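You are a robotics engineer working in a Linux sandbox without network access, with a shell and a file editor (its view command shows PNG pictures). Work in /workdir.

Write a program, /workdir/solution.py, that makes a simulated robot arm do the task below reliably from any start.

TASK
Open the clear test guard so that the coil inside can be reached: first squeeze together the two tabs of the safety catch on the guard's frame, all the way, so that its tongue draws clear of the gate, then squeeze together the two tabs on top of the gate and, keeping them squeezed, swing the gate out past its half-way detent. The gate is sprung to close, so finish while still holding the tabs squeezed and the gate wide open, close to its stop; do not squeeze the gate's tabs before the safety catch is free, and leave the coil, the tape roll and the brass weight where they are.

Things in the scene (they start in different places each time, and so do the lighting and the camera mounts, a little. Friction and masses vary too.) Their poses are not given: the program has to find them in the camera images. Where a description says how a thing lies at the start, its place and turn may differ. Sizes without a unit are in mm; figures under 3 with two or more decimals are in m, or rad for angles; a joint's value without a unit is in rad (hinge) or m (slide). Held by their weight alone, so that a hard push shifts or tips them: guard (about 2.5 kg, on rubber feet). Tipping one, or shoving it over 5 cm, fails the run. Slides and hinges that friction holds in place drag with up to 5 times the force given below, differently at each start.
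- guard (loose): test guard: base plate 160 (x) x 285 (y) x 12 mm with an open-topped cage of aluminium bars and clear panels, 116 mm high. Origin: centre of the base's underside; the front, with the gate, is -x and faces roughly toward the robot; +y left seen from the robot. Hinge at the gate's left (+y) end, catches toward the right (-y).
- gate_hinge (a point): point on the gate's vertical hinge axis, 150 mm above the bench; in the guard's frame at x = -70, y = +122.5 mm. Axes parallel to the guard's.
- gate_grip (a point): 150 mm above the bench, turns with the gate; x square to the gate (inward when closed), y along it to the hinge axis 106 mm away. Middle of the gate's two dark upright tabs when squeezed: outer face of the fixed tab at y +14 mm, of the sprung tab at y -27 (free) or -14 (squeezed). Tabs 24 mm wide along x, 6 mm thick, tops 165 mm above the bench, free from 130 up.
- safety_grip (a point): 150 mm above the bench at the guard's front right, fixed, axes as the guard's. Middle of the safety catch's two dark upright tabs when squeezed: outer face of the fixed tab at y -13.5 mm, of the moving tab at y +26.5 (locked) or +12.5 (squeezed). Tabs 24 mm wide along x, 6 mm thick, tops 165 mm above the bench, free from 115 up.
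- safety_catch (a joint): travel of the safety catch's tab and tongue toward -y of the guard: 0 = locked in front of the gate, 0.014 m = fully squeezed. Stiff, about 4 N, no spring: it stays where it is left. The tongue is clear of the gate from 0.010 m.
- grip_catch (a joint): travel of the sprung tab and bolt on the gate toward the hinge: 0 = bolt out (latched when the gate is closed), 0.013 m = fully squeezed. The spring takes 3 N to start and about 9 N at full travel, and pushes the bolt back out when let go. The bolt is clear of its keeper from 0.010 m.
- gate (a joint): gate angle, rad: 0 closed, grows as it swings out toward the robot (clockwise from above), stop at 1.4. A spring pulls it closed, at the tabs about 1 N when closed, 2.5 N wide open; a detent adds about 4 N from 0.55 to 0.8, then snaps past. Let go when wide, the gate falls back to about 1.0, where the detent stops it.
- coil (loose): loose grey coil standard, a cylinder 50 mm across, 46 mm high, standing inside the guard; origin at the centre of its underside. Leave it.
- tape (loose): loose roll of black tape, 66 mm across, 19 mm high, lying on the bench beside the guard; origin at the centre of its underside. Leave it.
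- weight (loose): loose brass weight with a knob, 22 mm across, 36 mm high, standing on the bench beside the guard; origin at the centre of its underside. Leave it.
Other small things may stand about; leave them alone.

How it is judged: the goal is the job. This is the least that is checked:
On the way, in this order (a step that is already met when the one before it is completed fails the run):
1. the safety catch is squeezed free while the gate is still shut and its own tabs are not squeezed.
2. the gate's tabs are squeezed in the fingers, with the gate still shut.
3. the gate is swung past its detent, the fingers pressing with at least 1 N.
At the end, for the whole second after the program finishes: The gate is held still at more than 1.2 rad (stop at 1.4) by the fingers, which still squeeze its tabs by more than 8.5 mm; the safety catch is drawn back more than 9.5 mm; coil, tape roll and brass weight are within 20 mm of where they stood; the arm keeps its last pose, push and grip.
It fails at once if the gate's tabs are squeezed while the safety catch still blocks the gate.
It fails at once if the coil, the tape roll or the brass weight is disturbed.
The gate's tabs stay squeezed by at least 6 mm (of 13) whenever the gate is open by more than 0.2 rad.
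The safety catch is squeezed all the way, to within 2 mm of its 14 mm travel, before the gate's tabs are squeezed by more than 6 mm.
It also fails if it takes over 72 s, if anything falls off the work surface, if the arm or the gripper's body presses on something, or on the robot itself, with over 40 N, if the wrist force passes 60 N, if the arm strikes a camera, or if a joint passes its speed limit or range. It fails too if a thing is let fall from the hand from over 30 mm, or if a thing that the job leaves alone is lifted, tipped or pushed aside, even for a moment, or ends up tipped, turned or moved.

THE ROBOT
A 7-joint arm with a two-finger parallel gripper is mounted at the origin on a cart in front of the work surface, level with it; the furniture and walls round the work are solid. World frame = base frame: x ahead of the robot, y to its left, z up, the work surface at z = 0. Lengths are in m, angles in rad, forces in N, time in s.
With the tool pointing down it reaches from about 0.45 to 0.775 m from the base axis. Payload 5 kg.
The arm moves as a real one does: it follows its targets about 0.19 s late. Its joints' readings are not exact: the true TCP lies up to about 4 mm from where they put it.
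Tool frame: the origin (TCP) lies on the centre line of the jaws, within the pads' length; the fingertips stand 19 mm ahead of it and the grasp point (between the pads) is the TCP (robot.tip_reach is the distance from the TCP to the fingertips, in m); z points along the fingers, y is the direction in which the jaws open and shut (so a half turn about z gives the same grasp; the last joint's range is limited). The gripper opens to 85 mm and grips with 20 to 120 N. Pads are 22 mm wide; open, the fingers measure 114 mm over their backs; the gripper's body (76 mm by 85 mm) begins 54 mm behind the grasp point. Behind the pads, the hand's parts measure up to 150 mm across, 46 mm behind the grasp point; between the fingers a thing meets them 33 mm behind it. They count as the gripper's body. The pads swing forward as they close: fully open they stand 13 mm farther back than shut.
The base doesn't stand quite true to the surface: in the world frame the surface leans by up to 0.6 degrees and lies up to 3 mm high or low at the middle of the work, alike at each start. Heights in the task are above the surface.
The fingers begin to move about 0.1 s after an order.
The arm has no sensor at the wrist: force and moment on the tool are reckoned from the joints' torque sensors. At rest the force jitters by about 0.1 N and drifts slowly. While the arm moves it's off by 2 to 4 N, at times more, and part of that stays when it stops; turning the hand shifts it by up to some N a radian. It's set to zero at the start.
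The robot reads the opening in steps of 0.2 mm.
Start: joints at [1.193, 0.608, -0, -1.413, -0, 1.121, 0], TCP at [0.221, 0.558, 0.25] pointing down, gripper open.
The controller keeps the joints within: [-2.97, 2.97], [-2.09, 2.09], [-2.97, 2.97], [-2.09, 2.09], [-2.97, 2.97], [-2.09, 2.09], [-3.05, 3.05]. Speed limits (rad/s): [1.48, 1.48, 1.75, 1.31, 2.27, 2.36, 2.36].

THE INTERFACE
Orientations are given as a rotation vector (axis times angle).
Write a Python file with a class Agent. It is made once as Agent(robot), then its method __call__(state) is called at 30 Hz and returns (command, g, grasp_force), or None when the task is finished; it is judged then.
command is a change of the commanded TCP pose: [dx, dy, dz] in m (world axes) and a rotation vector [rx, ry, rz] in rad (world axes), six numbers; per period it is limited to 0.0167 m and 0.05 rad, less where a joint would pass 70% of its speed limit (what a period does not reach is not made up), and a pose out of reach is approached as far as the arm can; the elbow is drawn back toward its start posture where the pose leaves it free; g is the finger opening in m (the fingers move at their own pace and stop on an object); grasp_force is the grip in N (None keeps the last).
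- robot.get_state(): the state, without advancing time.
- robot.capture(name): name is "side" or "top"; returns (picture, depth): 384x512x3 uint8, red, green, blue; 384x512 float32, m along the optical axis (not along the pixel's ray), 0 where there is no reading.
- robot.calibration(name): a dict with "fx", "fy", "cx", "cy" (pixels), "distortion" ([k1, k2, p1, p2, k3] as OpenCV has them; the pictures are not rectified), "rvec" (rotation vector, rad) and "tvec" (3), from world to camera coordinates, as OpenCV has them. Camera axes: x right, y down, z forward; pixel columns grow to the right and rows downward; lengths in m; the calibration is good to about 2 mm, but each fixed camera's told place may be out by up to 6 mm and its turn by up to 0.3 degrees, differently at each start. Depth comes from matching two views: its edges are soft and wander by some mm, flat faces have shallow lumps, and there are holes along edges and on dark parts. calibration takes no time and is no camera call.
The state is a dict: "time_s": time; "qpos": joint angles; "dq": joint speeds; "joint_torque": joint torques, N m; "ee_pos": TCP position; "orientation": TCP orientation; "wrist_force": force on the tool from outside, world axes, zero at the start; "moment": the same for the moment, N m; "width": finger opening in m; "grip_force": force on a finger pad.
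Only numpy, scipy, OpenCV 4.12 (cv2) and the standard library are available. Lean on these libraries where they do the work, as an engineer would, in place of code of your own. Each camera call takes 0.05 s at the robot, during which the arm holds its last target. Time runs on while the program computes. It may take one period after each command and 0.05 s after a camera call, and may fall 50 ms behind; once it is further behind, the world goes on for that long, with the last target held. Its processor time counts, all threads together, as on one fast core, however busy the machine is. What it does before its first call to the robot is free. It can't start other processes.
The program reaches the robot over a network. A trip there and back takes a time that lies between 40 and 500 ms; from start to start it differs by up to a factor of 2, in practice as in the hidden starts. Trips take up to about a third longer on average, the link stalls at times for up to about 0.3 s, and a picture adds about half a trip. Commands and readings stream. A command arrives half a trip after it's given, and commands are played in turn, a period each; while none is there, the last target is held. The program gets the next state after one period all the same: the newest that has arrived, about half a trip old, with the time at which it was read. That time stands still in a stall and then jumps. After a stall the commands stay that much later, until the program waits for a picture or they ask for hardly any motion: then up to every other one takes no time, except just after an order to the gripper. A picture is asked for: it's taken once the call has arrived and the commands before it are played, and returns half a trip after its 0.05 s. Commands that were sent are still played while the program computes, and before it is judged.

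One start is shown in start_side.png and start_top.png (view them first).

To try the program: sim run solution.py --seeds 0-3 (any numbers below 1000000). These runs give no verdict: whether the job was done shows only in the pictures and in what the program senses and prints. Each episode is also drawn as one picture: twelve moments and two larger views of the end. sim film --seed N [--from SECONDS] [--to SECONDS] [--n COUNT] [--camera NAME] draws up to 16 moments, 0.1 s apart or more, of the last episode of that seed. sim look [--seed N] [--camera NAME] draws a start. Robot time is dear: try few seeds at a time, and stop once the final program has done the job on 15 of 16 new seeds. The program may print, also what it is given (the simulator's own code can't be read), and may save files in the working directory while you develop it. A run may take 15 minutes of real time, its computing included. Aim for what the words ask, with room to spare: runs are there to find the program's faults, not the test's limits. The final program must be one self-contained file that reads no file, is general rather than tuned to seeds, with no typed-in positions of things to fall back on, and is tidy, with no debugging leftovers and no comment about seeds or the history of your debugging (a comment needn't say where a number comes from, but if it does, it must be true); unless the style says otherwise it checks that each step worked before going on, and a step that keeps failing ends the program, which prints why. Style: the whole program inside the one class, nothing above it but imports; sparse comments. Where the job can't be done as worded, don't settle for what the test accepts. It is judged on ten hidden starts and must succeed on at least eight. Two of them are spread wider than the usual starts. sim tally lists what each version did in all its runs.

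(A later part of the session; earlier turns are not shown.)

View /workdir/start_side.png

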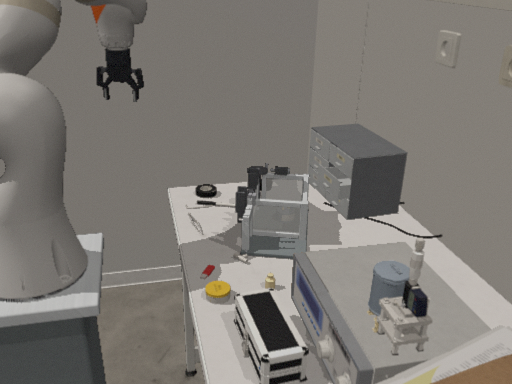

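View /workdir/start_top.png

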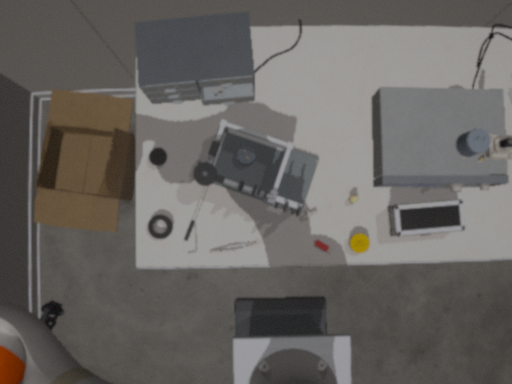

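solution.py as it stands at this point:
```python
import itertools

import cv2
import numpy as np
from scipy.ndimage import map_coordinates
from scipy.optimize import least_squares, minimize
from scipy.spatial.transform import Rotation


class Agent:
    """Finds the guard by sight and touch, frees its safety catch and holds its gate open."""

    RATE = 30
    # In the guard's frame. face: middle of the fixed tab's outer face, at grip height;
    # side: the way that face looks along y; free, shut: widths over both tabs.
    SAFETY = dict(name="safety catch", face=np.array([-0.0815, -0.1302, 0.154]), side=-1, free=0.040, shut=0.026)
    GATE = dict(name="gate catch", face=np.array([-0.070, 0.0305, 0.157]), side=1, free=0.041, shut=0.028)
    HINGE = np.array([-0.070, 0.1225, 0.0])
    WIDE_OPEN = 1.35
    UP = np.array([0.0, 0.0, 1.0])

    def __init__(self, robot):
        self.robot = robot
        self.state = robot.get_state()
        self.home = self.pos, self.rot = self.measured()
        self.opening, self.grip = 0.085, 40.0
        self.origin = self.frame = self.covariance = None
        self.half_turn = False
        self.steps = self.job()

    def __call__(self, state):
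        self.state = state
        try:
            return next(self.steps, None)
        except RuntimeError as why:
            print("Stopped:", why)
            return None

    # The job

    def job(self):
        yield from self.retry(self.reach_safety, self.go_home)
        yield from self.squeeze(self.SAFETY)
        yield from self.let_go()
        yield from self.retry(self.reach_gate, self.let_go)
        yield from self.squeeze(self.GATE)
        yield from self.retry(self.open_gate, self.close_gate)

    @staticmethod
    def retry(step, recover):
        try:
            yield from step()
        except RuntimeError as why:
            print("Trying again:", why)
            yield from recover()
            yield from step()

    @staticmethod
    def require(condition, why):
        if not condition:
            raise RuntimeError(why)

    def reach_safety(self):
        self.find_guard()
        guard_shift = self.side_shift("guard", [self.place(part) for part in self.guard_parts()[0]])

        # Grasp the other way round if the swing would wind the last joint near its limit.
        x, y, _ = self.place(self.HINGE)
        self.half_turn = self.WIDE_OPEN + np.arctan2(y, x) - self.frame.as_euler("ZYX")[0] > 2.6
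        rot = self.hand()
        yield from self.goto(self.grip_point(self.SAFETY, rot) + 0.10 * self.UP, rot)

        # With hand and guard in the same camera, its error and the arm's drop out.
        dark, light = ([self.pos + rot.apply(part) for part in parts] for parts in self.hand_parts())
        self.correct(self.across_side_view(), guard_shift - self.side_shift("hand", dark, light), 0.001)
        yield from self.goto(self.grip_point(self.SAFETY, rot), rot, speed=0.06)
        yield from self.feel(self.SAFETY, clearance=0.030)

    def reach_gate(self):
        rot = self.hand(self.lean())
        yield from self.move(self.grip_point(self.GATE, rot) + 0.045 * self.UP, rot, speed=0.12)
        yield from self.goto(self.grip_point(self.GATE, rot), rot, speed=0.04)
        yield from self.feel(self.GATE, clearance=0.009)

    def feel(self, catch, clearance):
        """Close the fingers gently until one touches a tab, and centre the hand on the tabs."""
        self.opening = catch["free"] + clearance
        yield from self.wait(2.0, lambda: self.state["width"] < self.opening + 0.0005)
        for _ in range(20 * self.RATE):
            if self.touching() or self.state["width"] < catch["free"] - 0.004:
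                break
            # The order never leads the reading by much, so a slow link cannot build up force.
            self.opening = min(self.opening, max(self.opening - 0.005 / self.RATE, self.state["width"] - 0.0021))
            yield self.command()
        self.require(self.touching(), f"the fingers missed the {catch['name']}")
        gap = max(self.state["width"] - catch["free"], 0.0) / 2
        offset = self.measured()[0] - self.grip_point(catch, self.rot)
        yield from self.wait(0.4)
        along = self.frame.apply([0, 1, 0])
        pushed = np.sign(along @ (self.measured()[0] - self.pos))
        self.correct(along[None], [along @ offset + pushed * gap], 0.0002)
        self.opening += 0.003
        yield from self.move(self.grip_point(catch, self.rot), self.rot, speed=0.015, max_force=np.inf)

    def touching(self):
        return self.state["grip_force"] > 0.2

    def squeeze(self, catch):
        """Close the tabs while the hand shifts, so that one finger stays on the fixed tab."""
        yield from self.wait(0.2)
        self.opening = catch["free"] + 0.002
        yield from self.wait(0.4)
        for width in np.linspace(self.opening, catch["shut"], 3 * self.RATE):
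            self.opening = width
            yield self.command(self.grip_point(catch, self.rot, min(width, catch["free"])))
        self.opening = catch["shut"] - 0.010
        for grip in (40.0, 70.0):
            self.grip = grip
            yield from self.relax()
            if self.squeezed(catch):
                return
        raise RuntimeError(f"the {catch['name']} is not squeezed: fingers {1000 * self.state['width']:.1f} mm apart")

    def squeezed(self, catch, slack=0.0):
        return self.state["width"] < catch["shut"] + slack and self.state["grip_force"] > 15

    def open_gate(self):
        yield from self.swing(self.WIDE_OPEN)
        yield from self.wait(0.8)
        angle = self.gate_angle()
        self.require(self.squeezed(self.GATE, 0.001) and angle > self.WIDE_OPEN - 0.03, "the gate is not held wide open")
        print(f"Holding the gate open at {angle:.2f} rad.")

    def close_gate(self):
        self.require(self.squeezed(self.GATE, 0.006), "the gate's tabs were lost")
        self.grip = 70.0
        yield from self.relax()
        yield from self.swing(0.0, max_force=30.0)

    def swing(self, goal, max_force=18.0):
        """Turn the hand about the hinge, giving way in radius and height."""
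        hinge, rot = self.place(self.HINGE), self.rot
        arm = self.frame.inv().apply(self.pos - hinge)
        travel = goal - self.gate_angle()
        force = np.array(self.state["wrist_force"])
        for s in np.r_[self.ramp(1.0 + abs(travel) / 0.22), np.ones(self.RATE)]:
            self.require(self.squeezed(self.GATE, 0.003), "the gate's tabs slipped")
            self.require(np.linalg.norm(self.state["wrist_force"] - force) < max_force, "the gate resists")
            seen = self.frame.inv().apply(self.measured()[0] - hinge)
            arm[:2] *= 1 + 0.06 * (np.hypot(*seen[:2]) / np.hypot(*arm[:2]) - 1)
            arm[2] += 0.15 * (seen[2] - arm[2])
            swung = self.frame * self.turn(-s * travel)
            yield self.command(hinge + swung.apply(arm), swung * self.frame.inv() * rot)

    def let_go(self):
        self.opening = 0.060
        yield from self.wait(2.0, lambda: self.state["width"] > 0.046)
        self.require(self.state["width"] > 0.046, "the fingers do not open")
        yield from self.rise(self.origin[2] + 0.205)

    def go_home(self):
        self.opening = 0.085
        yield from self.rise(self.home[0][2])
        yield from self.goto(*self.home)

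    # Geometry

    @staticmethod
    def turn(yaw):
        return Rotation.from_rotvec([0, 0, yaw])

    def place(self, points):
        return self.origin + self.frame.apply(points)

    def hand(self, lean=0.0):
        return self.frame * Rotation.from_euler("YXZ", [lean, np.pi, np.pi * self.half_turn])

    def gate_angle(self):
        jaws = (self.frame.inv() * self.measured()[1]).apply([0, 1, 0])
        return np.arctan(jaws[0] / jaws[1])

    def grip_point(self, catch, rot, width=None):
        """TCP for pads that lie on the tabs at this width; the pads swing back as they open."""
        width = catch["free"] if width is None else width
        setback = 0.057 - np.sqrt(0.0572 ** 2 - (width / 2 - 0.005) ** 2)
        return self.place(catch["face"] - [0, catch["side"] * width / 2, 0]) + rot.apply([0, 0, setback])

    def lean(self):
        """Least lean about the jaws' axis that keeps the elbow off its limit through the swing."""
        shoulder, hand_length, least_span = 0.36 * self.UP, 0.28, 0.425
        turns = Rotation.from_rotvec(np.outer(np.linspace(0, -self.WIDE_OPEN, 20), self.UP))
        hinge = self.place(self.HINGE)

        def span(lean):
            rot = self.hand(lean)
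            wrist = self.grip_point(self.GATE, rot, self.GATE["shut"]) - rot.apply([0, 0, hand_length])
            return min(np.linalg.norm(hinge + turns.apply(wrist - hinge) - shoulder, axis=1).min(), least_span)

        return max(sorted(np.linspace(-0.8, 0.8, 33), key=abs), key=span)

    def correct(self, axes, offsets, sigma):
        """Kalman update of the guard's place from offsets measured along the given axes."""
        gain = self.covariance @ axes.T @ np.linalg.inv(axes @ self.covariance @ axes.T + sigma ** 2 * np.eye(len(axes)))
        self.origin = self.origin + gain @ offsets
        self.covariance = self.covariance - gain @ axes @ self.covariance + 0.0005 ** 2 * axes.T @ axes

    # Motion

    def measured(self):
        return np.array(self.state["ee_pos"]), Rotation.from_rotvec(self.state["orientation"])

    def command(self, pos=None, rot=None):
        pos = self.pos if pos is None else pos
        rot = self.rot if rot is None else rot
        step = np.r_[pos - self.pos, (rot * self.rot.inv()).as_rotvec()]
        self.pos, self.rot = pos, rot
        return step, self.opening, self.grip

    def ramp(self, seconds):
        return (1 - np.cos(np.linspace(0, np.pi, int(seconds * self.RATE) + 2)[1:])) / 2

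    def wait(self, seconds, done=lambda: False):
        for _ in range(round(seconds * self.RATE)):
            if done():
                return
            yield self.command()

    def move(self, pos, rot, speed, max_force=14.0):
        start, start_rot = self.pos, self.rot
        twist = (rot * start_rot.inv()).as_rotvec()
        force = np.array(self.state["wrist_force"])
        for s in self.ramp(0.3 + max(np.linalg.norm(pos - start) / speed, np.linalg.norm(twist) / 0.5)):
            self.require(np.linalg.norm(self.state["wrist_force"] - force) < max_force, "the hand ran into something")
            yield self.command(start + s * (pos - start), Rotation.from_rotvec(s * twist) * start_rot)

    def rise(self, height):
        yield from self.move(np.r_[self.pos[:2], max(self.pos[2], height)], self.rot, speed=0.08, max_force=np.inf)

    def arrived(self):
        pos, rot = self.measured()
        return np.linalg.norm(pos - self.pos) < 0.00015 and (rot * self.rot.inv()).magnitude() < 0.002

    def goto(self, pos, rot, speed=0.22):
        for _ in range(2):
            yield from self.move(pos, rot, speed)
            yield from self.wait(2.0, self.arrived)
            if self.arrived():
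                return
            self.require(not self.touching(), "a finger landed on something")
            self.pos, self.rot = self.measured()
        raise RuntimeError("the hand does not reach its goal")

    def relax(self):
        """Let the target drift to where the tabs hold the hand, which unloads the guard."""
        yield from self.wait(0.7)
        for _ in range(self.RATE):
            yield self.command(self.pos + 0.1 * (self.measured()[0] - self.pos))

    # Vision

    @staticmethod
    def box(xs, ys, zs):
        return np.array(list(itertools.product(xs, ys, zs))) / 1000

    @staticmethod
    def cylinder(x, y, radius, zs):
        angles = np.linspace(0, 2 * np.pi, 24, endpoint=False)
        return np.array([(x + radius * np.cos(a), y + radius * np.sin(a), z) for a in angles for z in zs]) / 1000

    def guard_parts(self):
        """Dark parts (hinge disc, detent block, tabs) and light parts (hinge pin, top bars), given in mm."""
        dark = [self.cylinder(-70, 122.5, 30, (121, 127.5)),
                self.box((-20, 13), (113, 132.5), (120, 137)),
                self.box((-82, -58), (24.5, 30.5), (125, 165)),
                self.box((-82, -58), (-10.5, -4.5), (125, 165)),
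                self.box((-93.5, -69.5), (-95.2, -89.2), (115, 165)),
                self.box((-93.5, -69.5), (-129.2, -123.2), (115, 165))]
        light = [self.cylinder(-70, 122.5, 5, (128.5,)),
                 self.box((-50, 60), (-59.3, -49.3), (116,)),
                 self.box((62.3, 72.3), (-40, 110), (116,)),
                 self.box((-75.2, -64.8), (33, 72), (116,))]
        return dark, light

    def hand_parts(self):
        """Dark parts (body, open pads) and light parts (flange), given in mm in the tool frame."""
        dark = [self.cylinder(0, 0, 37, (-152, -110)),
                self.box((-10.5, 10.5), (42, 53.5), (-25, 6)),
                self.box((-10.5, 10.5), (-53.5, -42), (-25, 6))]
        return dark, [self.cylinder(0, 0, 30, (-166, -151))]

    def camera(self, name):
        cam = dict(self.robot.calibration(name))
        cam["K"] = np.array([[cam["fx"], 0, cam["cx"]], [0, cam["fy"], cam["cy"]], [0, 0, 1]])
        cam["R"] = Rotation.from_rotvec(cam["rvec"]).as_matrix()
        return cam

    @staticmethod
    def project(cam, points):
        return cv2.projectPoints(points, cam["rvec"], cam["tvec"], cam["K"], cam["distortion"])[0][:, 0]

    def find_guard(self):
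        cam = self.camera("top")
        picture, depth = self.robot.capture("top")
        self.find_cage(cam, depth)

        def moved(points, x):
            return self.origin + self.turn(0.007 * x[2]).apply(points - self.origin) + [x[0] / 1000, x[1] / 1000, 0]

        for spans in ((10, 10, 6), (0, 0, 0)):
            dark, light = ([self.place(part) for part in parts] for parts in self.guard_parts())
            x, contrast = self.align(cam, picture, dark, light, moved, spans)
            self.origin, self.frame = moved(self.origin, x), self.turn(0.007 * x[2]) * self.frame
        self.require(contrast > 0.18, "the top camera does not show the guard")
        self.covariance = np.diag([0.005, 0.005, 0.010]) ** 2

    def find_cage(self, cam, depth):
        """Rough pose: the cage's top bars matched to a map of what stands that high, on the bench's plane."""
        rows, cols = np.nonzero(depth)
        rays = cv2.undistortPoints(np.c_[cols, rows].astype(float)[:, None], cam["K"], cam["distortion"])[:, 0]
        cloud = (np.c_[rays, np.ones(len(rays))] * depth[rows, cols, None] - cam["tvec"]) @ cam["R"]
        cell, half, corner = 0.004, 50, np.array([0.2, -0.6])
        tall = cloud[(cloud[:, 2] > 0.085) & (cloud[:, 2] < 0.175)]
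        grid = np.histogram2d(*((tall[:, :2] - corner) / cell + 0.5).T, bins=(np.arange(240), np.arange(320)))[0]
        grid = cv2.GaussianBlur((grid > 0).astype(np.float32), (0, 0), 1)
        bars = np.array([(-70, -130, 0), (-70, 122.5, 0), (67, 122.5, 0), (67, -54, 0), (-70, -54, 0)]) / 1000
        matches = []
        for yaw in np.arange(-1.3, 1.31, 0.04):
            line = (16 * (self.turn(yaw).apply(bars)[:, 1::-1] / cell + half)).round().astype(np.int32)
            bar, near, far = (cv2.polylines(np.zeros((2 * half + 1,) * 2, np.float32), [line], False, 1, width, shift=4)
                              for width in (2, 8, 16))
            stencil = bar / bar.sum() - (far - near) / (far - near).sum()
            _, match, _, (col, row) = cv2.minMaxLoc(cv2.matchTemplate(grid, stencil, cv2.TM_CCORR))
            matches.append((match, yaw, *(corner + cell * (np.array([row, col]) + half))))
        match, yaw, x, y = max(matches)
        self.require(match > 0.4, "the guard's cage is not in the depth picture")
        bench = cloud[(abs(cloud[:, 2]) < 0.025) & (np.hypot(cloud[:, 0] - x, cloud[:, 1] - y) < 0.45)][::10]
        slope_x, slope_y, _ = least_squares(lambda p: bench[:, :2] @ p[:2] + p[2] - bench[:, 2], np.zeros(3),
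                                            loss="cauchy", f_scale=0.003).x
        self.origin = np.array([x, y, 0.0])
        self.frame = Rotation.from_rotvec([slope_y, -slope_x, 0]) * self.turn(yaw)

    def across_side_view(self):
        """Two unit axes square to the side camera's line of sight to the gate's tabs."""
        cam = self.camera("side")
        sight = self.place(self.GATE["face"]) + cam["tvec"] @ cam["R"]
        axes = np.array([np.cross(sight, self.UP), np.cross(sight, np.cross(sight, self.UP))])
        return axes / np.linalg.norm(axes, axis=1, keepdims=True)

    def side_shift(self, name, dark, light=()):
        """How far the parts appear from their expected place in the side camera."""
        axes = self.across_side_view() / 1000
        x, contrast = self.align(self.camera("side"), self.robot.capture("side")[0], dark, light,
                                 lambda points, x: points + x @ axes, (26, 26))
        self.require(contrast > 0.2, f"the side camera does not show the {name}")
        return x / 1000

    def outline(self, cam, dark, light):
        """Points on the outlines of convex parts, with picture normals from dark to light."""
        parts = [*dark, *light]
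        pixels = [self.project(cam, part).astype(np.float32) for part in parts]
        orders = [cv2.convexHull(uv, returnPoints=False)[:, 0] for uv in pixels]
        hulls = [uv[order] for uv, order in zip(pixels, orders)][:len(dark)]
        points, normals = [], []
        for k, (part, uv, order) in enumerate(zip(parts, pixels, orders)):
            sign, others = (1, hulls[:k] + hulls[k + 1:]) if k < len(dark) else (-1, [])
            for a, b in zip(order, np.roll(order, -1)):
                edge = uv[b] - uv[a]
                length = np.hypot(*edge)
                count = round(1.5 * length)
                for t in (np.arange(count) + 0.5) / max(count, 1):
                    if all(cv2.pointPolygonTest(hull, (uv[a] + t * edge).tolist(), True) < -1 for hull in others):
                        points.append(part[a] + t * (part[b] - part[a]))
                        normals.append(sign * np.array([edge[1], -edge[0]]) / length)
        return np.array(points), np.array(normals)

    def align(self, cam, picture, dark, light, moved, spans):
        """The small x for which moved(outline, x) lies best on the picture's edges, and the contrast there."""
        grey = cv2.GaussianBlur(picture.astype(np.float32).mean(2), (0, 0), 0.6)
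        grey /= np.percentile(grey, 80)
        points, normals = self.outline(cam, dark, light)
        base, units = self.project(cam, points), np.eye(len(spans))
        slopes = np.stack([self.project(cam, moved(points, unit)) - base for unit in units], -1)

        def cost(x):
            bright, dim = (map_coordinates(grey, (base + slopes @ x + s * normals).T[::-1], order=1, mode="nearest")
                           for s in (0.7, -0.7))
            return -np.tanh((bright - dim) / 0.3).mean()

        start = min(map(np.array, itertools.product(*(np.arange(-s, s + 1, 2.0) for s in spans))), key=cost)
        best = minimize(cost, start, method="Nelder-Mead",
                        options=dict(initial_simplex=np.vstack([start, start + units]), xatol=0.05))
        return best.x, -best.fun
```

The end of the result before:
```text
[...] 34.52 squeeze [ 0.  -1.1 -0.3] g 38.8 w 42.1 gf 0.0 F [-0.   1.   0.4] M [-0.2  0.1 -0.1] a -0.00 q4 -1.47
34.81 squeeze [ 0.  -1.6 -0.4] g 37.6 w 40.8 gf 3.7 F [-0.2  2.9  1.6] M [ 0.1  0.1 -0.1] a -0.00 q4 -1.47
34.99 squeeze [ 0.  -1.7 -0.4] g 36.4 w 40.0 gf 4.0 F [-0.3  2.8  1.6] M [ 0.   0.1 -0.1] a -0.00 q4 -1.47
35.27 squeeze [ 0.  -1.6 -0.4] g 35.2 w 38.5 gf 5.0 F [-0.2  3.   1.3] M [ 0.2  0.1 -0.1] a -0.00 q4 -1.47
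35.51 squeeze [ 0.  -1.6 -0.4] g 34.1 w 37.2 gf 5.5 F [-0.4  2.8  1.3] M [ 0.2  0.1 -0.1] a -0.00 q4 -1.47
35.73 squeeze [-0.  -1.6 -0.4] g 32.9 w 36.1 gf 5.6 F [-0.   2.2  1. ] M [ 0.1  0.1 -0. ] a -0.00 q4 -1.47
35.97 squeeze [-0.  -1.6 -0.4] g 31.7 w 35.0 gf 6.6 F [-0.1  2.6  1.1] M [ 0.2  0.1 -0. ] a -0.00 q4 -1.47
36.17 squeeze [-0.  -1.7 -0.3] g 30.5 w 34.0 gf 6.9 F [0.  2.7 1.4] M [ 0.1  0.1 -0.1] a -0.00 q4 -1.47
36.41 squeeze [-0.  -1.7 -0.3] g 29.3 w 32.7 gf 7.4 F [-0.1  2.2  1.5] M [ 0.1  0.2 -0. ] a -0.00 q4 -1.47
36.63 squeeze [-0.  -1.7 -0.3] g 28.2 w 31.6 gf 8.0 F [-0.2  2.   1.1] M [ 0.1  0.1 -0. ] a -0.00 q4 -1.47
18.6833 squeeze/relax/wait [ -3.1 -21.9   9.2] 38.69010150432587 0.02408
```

```bash
cd /workdir; python3 - <<'E'
s=open('solution.py').read()
def rep(a,b):
    global s
    assert s.count(a)==1,(a,s.count(a));s=s.replace(a,b)
rep("face=np.array([-0.0815, -0.1302, 0.154]), side=-1, free=0.040, shut=0.026","face=np.array([-0.0815, -0.1305, 0.154]), side=-1, free=0.039, shut=0.025")
rep("free, shut: widths over both tabs.","free, shut: finger openings over both tabs.")
rep("clearance=0.030","clearance=0.031")
rep('''        yield from self.wait(0.2)
        self.opening = catch["free"] + 0.002
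        yield from self.wait(0.4)
        for width in np.linspace(self.opening, catch["shut"], 3 * self.RATE):
            self.opening = width
            yield self.command(self.grip_point(catch, self.rot, min(width, catch["free"])))
''','''        self.opening = catch["free"] + 0.002
        yield from self.wait(0.2)
        for width in np.arange(self.opening, catch["shut"] - 0.002, -0.0055 / self.RATE):
            self.opening = width
            yield self.command(self.grip_point(catch, self.rot, np.clip(width, catch["shut"], catch["free"])))
''')
rep('''speed=0.015, max_force=np.inf)
''','''speed=0.015, max_force=np.inf)
        yield from self.wait(1.0, self.arrived)
''')
open('solution.py','w').write(s)
E
cat solution.py wrap.txt > dev.py
# forced branches
sed -e 's/\[0\] > 2.6/[0] > 2.2/' -e 's/least_span = 0.36 \* self.UP, 0.28, 0.425/least_span = 0.36 * self.UP, 0.28, 0.49/' dev.py > devA.py
cp dev.py devB.py; cat >> devB.py <<'E'
    fails={'a':1,'b':1}
    def side_shift(s,name,*a):
        r=super().side_shift(name,*a)
        if name=='hand' and s.fails['a']: s.fails['a']=0;raise RuntimeError('forced')
        return r
    def squeezed(s,c,slack=0.):
        if slack==.003 and s.fails['b'] and s.gate_angle()>.1: s.fails['b']=0;return False
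        return super().squeezed(c,slack)
E
sim run devA.py --seeds 8-8; sim run devA.py --seeds 11-11; sim run devB.py --seeds 9-9;  python3 chk.py 3
```

View /workdir/m.png

```text
seed 8: ran (52.05 s, 0.26 s of it while the program computed)
  peaks (forces smoothed over 0.04 s; joint_speed as a share of its limit): {'wrist_N': 9.12, 'joint_speed': 0.36}
  printed:
    align [-3.7 -1.5  1. ] 0.42; align [-0. -0. -0.] 0.42; [-0.0041  0.0015  1.    ] guard [0.5603 0.0185 0.    ] 0.387
    align [4.3 9.2] 0.55; align [2.  0.4] 0.41; corr [ 1.3 -2.1 -9. ]
    corr [ 0.3  0.5 -0.3]
    lean 0.8
    corr [ 0.   0.3 -0. ]
    Holding the gate open at 1.35 rad.
    data/r_1799222498529.pkl
seed 8 drawn, picture: /workdir/pics/film_33_8.png
1 run
seed 11: ran (49.58 s, 0.2 s of it while the program computed)
  peaks (forces smoothed over 0.04 s; joint_speed as a share of its limit): {'wrist_N': 11.35, 'joint_speed': 0.28}
  printed:
    align [-3.5 -3.3 -2. ] 0.4; align [0. 0. 0.] 0.4; [-0.0018  0.0023  1.    ] guard [0.5805 0.0887 0.    ] -0.434
    align [ 6.6 -1.2] 0.59; align [-2.1 -6.3] 0.42; corr [ 8.3  1.2 -5.2]
    corr [-0.5  2.4 -0.9]
    lean 0.0
    corr [-0.   0.1 -0. ]
    Holding the gate open at 1.35 rad.
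    data/r_1799222577620.pkl
seed 11 drawn, picture: /workdir/pics/film_34_11.png
1 run
seed 9: ran (63.12 s, 0.42 s of it while the program computed)
  peaks (forces smoothed over 0.04 s; joint_speed as a share of its limit): {'wrist_N': 10.98, 'joint_speed': 0.36}
  printed:
    align [1.8 2.1 3.2] 0.42; align [-0. -0. -0.] 0.42; [-0.006   0.0018  1.    ] guard [0.6338 0.0541 0.    ] 0.202
    align [-11.1   6.4] 0.49; align [-6.4 -1.5] 0.39; Trying again: forced
    align [1.9 2.2 3.2] 0.42; align [0. 0. 0.] 0.42; [-6.2e-03  8.0e-04  1.0e+00] guard [0.6339 0.0542 0.    ] 0.203
    align [-11.1   6.5] 0.49; align [-6.5 -1.5] 0.4; corr [-4.4  1.2 -8.3]
    corr [-2.5 -5.5  2.4]
    lean 0.0
    corr [ 0.   0.1 -0. ]
    Trying again: the gate's tabs slipped
    Holding the gate open at 1.35 rad.
    data/r_1799222674548.pkl
seed 9 drawn, picture: /workdir/pics/film_35_9.png
1 run
98529.pkl T 49 shift mm [ 0.1 -0. ] widths [23.9 26.9 26.7] feel [11.3  6.8] sq [6.1 3.7] swing [5.6 4.5] end [3.1 3.6 1. ] q4 -1.94 q7 0.72
77620.pkl T 47 shift mm [0.2 0.3] widths [23.9 26.7 26.7] feel [6.7 5.5] sq [6.1 5.5] swing [8.7 7.4] end [ 2.2  2.4 -6.5] q4 -1.94 q7 2.23
74548.pkl T 61 shift mm [0.2 0.1] widths [23.9 26.9 25.6 25.6] feel [9.9 6.2] sq [5.  2.5] swing [4.6 4.6] end [-2.6  2.1 -1.7] q4 -1.96 q7 1.32
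```

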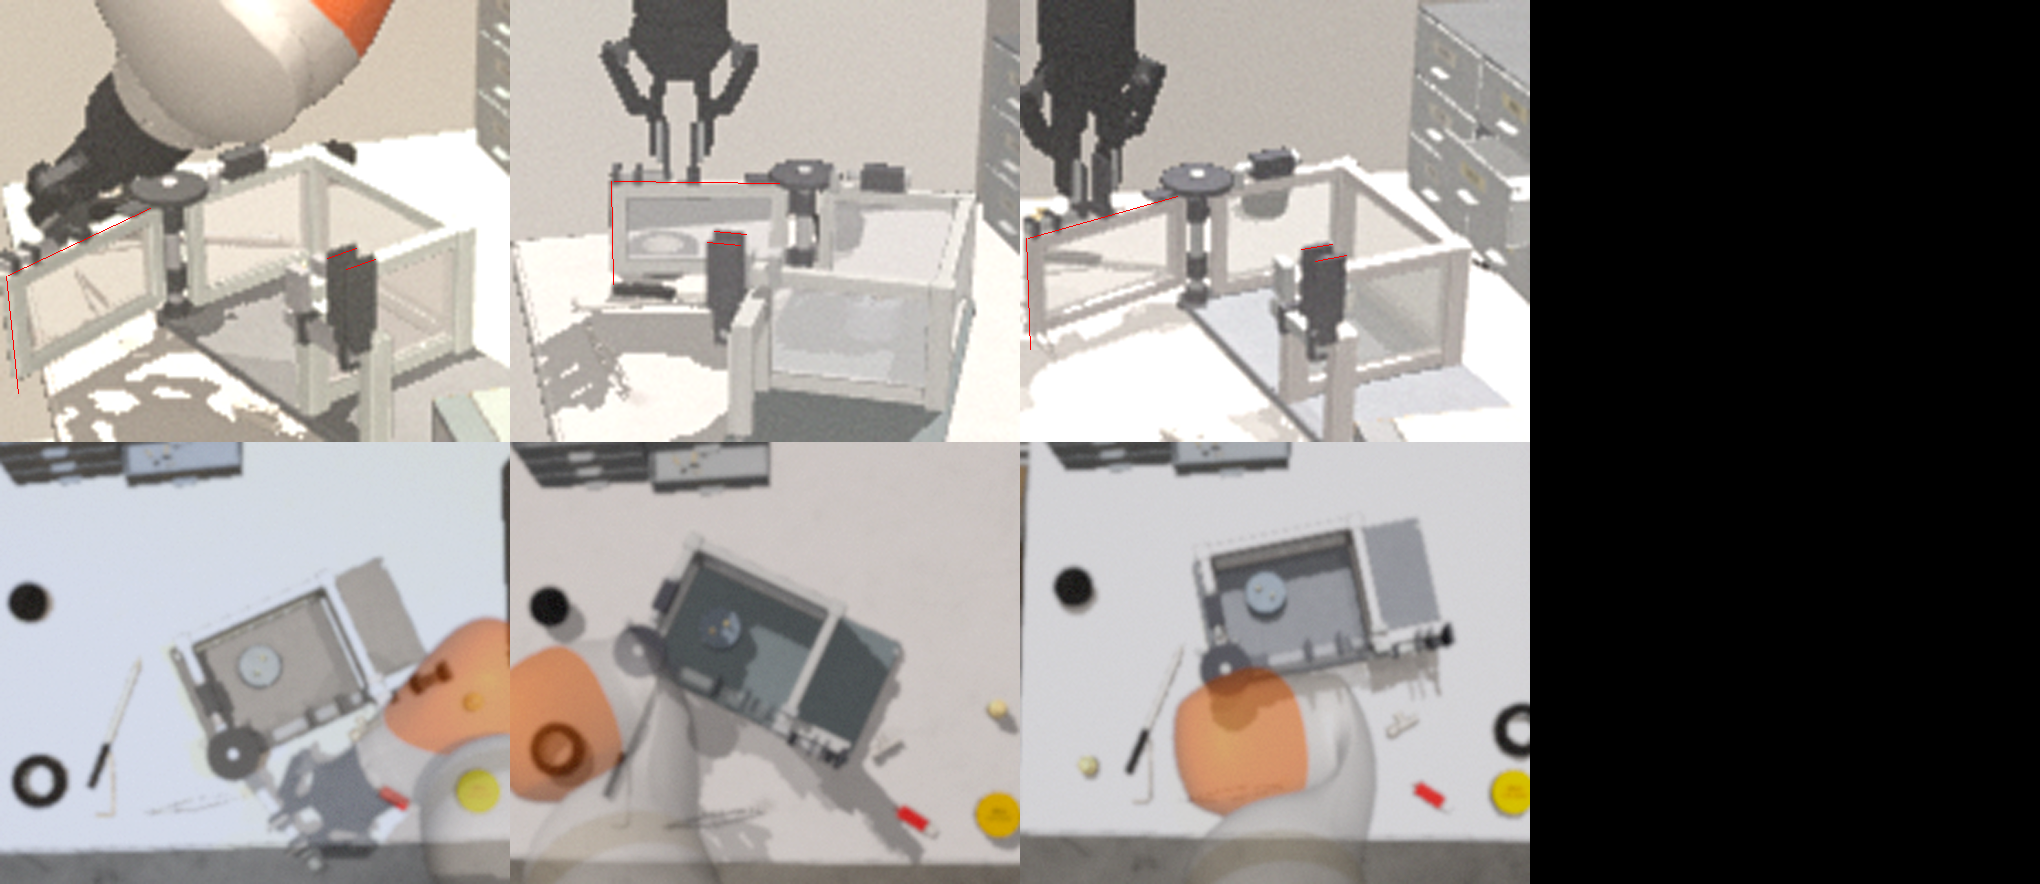

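```bash
cd /workdir; sed -e 's/\[0\] > 2.6/[0] > 2.0/' dev.py > devA.py; sim run devA.py --seeds 11-11; python3 chk.py 1; sed -n 1,260p solution.py; awk 'length>120' solution.py
```

```text
seed 11: ran (49.32 s, 0.2 s of it while the program computed)
  peaks (forces smoothed over 0.04 s; joint_speed as a share of its limit): {'wrist_N': 11.44, 'joint_speed': 0.56}
  printed:
    align [-3.5 -3.3 -2. ] 0.4; align [0. 0. 0.] 0.4; [-0.0018  0.0023  1.    ] guard [0.5805 0.0887 0.    ] -0.434
    align [ 6.6 -1.2] 0.59; align [-2.  -6.5] 0.42; corr [ 8.2  1.1 -5.4]
    corr [-0.4  2.3 -0.9]
    lean 0.0
    corr [-0.  0. -0.]
    Holding the gate open at 1.35 rad.
    data/r_1799222766601.pkl
seed 11 drawn, picture: /workdir/pics/film_36_11.png
1 run
66601.pkl T 47 shift mm [0.3 0.3] widths [23.9 26.7 26.7] feel [6.5 6.1] sq [4.3 4.6] swing [9.9 7.6] end [ 2.7  1.1 -6.4] q4 -1.94 q7 2.67
import itertools

import cv2
import numpy as np
from scipy.ndimage import map_coordinates
from scipy.optimize import least_squares, minimize
from scipy.spatial.transform import Rotation


class Agent:
    """Finds the guard by sight and touch, frees its safety catch and holds its gate open."""

    RATE = 30
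    # In the guard's frame. face: middle of the fixed tab's outer face, at grip height;
    # side: the way that face looks along y; free, shut: finger openings over both tabs.
    SAFETY = dict(name="safety catch", face=np.array([-0.0815, -0.1305, 0.154]), side=-1, free=0.039, shut=0.025)
    GATE = dict(name="gate catch", face=np.array([-0.070, 0.0305, 0.157]), side=1, free=0.041, shut=0.028)
    HINGE = np.array([-0.070, 0.1225, 0.0])
    WIDE_OPEN = 1.35
    UP = np.array([0.0, 0.0, 1.0])

    def __init__(self, robot):
        self.robot = robot
        self.state = robot.get_state()
        self.home = self.pos, self.rot = self.measured()
        self.opening, self.grip = 0.085, 40.0
        self.origin = self.frame = self.covariance = None
        self.half_turn = False
        self.steps = self.job()

    def __call__(self, state):
        self.state = state
        try:
            return next(self.steps, None)
        except RuntimeError as why:
            print("Stopped:", why)
            return None

    # The job

    def job(self):
        yield from self.retry(self.reach_safety, self.go_home)
        yield from self.squeeze(self.SAFETY)
        yield from self.let_go()
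        yield from self.retry(self.reach_gate, self.let_go)
        yield from self.squeeze(self.GATE)
        yield from self.retry(self.open_gate, self.close_gate)

    @staticmethod
    def retry(step, recover):
        try:
            yield from step()
        except RuntimeError as why:
            print("Trying again:", why)
            yield from recover()
            yield from step()

    @staticmethod
    def require(condition, why):
        if not condition:
            raise RuntimeError(why)

    def reach_safety(self):
        self.find_guard()
        guard_shift = self.side_shift("guard", [self.place(part) for part in self.guard_parts()[0]])

        # Grasp the other way round if the swing would wind the last joint near its limit.
        x, y, _ = self.place(self.HINGE)
        self.half_turn = self.WIDE_OPEN + np.arctan2(y, x) - self.frame.as_euler("ZYX")[0] > 2.6
        rot = self.hand()
        yield from self.goto(self.grip_point(self.SAFETY, rot) + 0.10 * self.UP, rot)

        # With hand and guard in the same camera, its error and the arm's drop out.
        dark, light = ([self.pos + rot.apply(part) for part in parts] for parts in self.hand_parts())
        self.correct(self.across_side_view(), guard_shift - self.side_shift("hand", dark, light), 0.001)
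        yield from self.goto(self.grip_point(self.SAFETY, rot), rot, speed=0.06)
        yield from self.feel(self.SAFETY, clearance=0.031)

    def reach_gate(self):
        rot = self.hand(self.lean())
        yield from self.move(self.grip_point(self.GATE, rot) + 0.045 * self.UP, rot, speed=0.12)
        yield from self.goto(self.grip_point(self.GATE, rot), rot, speed=0.04)
        yield from self.feel(self.GATE, clearance=0.009)

    def feel(self, catch, clearance):
        """Close the fingers gently until one touches a tab, and centre the hand on the tabs."""
        self.opening = catch["free"] + clearance
        yield from self.wait(2.0, lambda: self.state["width"] < self.opening + 0.0005)
        for _ in range(20 * self.RATE):
            if self.touching() or self.state["width"] < catch["free"] - 0.004:
                break
            # The order never leads the reading by much, so a slow link cannot build up force.
            self.opening = min(self.opening, max(self.opening - 0.005 / self.RATE, self.state["width"] - 0.0021))
            yield self.command()
        self.require(self.touching(), f"the fingers missed the {catch['name']}")
        gap = max(self.state["width"] - catch["free"], 0.0) / 2
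        offset = self.measured()[0] - self.grip_point(catch, self.rot)
        yield from self.wait(0.4)
        along = self.frame.apply([0, 1, 0])
        pushed = np.sign(along @ (self.measured()[0] - self.pos))
        self.correct(along[None], [along @ offset + pushed * gap], 0.0002)
        self.opening += 0.003
        yield from self.move(self.grip_point(catch, self.rot), self.rot, speed=0.015, max_force=np.inf)
        yield from self.wait(1.0, self.arrived)

    def touching(self):
        return self.state["grip_force"] > 0.2

    def squeeze(self, catch):
        """Close the tabs while the hand shifts, so that one finger stays on the fixed tab."""
        self.opening = catch["free"] + 0.002
        yield from self.wait(0.2)
        for width in np.arange(self.opening, catch["shut"] - 0.002, -0.0055 / self.RATE):
            self.opening = width
            yield self.command(self.grip_point(catch, self.rot, np.clip(width, catch["shut"], catch["free"])))
        self.opening = catch["shut"] - 0.010
        for grip in (40.0, 70.0):
            self.grip = grip
            yield from self.relax()
            if self.squeezed(catch):
                return
        raise RuntimeError(f"the {catch['name']} is not squeezed: fingers {1000 * self.state['width']:.1f} mm apart")

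    def squeezed(self, catch, slack=0.0):
        return self.state["width"] < catch["shut"] + slack and self.state["grip_force"] > 15

    def open_gate(self):
        yield from self.swing(self.WIDE_OPEN)
        yield from self.wait(0.8)
        angle = self.gate_angle()
        self.require(self.squeezed(self.GATE, 0.001) and angle > self.WIDE_OPEN - 0.03, "the gate is not held wide open")
        print(f"Holding the gate open at {angle:.2f} rad.")

    def close_gate(self):
        self.require(self.squeezed(self.GATE, 0.006), "the gate's tabs were lost")
        self.grip = 70.0
        yield from self.relax()
        yield from self.swing(0.0, max_force=30.0)

    def swing(self, goal, max_force=18.0):
        """Turn the hand about the hinge, giving way in radius and height."""
        hinge, rot = self.place(self.HINGE), self.rot
        arm = self.frame.inv().apply(self.pos - hinge)
        travel = goal - self.gate_angle()
        force = np.array(self.state["wrist_force"])
        for s in np.r_[self.ramp(1.0 + abs(travel) / 0.22), np.ones(self.RATE)]:
            self.require(self.squeezed(self.GATE, 0.003), "the gate's tabs slipped")
            self.require(np.linalg.norm(self.state["wrist_force"] - force) < max_force, "the gate resists")
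            seen = self.frame.inv().apply(self.measured()[0] - hinge)
            arm[:2] *= 1 + 0.06 * (np.hypot(*seen[:2]) / np.hypot(*arm[:2]) - 1)
            arm[2] += 0.15 * (seen[2] - arm[2])
            swung = self.frame * self.turn(-s * travel)
            yield self.command(hinge + swung.apply(arm), swung * self.frame.inv() * rot)

    def let_go(self):
        self.opening = 0.060
        yield from self.wait(2.0, lambda: self.state["width"] > 0.046)
        self.require(self.state["width"] > 0.046, "the fingers do not open")
        yield from self.rise(self.origin[2] + 0.205)

    def go_home(self):
        self.opening = 0.085
        yield from self.rise(self.home[0][2])
        yield from self.goto(*self.home)

    # Geometry

    @staticmethod
    def turn(yaw):
        return Rotation.from_rotvec([0, 0, yaw])

    def place(self, points):
        return self.origin + self.frame.apply(points)

    def hand(self, lean=0.0):
        return self.frame * Rotation.from_euler("YXZ", [lean, np.pi, np.pi * self.half_turn])

    def gate_angle(self):
        jaws = (self.frame.inv() * self.measured()[1]).apply([0, 1, 0])
        return np.arctan(jaws[0] / jaws[1])

    def grip_point(self, catch, rot, width=None):
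        """TCP for pads that lie on the tabs at this width; the pads swing back as they open."""
        width = catch["free"] if width is None else width
        setback = 0.057 - np.sqrt(0.0572 ** 2 - (width / 2 - 0.005) ** 2)
        return self.place(catch["face"] - [0, catch["side"] * width / 2, 0]) + rot.apply([0, 0, setback])

    def lean(self):
        """Least lean about the jaws' axis that keeps the elbow off its limit through the swing."""
        shoulder, hand_length, least_span = 0.36 * self.UP, 0.28, 0.425
        turns = Rotation.from_rotvec(np.outer(np.linspace(0, -self.WIDE_OPEN, 20), self.UP))
        hinge = self.place(self.HINGE)

        def span(lean):
            rot = self.hand(lean)
            wrist = self.grip_point(self.GATE, rot, self.GATE["shut"]) - rot.apply([0, 0, hand_length])
            return min(np.linalg.norm(hinge + turns.apply(wrist - hinge) - shoulder, axis=1).min(), least_span)

        return max(sorted(np.linspace(-0.8, 0.8, 33), key=abs), key=span)

    def correct(self, axes, offsets, sigma):
        """Kalman update of the guard's place from offsets measured along the given axes."""
        gain = self.covariance @ axes.T @ np.linalg.inv(axes @ self.covariance @ axes.T + sigma ** 2 * np.eye(len(axes)))
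        self.origin = self.origin + gain @ offsets
        self.covariance = self.covariance - gain @ axes @ self.covariance + 0.0005 ** 2 * axes.T @ axes

    # Motion

    def measured(self):
        return np.array(self.state["ee_pos"]), Rotation.from_rotvec(self.state["orientation"])

    def command(self, pos=None, rot=None):
        pos = self.pos if pos is None else pos
        rot = self.rot if rot is None else rot
        step = np.r_[pos - self.pos, (rot * self.rot.inv()).as_rotvec()]
        self.pos, self.rot = pos, rot
        return step, self.opening, self.grip

    def ramp(self, seconds):
        return (1 - np.cos(np.linspace(0, np.pi, int(seconds * self.RATE) + 2)[1:])) / 2

    def wait(self, seconds, done=lambda: False):
        for _ in range(round(seconds * self.RATE)):
            if done():
                return
            yield self.command()

    def move(self, pos, rot, speed, max_force=14.0):
        start, start_rot = self.pos, self.rot
        twist = (rot * start_rot.inv()).as_rotvec()
        force = np.array(self.state["wrist_force"])
        for s in self.ramp(0.3 + max(np.linalg.norm(pos - start) / speed, np.linalg.norm(twist) / 0.5)):
            self.require(np.linalg.norm(self.state["wrist_force"] - force) < max_force, "the hand ran into something")
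            yield self.command(start + s * (pos - start), Rotation.from_rotvec(s * twist) * start_rot)

    def rise(self, height):
        yield from self.move(np.r_[self.pos[:2], max(self.pos[2], height)], self.rot, speed=0.08, max_force=np.inf)

    def arrived(self):
        pos, rot = self.measured()
        return np.linalg.norm(pos - self.pos) < 0.00015 and (rot * self.rot.inv()).magnitude() < 0.002

    def goto(self, pos, rot, speed=0.22):
        for _ in range(2):
            yield from self.move(pos, rot, speed)
            yield from self.wait(2.0, self.arrived)
            if self.arrived():
                return
            self.require(not self.touching(), "a finger landed on something")
            self.pos, self.rot = self.measured()
        raise RuntimeError("the hand does not reach its goal")

    def relax(self):
        """Let the target drift to where the tabs hold the hand, which unloads the guard."""
        yield from self.wait(0.7)
        for _ in range(self.RATE):
            yield self.command(self.pos + 0.1 * (self.measured()[0] - self.pos))

    # Vision

        self.require(self.squeezed(self.GATE, 0.001) and angle > self.WIDE_OPEN - 0.03, "the gate is not held wide open")
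        gain = self.covariance @ axes.T @ np.linalg.inv(axes @ self.covariance @ axes.T + sigma ** 2 * np.eye(len(axes)))
```

```bash
cd /workdir; python3 - <<'E'
s=open('solution.py').read()
def rep(a,b):
    global s
    assert s.count(a)==1,(a,s.count(a));s=s.replace(a,b)
rep('''        yield from self.wait(0.4)
        along = self.frame.apply([0, 1, 0])
        pushed = np.sign(along @ (self.measured()[0] - self.pos))
        self.correct(along[None], [along @ offset + pushed * gap], 0.0002)
''','''        along = self.frame.apply([0, 1, 0])

        def pushed():
            return along @ (self.measured()[0] - self.pos)

        # The way the hand is pushed tells which finger touched.
        yield from self.wait(0.5, lambda: abs(pushed()) > 0.00012)
        self.correct(along[None], [along @ offset + np.sign(pushed()) * gap], 0.0002)
''')
rep('''        self.require(self.squeezed(self.GATE, 0.001) and angle > self.WIDE_OPEN - 0.03, "the gate is not held wide open")
''','''        self.require(self.squeezed(self.GATE, 0.001), "the gate's tabs slipped")
        self.require(angle > self.WIDE_OPEN - 0.03, "the gate is not wide open")
''')
rep('''        gain = self.covariance @ axes.T @ np.linalg.inv(axes @ self.covariance @ axes.T + sigma ** 2 * np.eye(len(axes)))
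''','''        spread = axes @ self.covariance @ axes.T + sigma ** 2 * np.eye(len(axes))
        gain = self.covariance @ axes.T @ np.linalg.inv(spread)
''')
open('solution.py','w').write(s)
E
sim run solution.py --seeds 1000-1003
```

```text
seed 1000: ran (48.62 s, 0.16 s of it while the program computed)
  peaks (forces smoothed over 0.04 s; joint_speed as a share of its limit): {'wrist_N': 12.34, 'joint_speed': 0.25}
  printed:
    Holding the gate open at 1.35 rad.
seed 1001: ran (50.01 s, 0.2 s of it while the program computed)
  peaks (forces smoothed over 0.04 s; joint_speed as a share of its limit): {'wrist_N': 10.48, 'joint_speed': 0.37}
  printed:
    Holding the gate open at 1.35 rad.
seed 1002: ran (47.74 s, 0.22 s of it while the program computed)
  peaks (forces smoothed over 0.04 s; joint_speed as a share of its limit): {'wrist_N': 8.82, 'joint_speed': 0.31}
  printed:
    Holding the gate open at 1.35 rad.
seed 1003: ran (45.98 s, 0.22 s of it while the program computed)
  peaks (forces smoothed over 0.04 s; joint_speed as a share of its limit): {'wrist_N': 9.65, 'joint_speed': 0.35}
  printed:
    Holding the gate open at 1.35 rad.
seed 1000 drawn, picture: /workdir/pics/film_40_1000.png
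seed 1001 drawn, picture: /workdir/pics/film_40_1001.png
seed 1002 drawn, picture: /workdir/pics/film_40_1002.png
seed 1003 drawn, picture: /workdir/pics/film_40_1003.png
4 run
```

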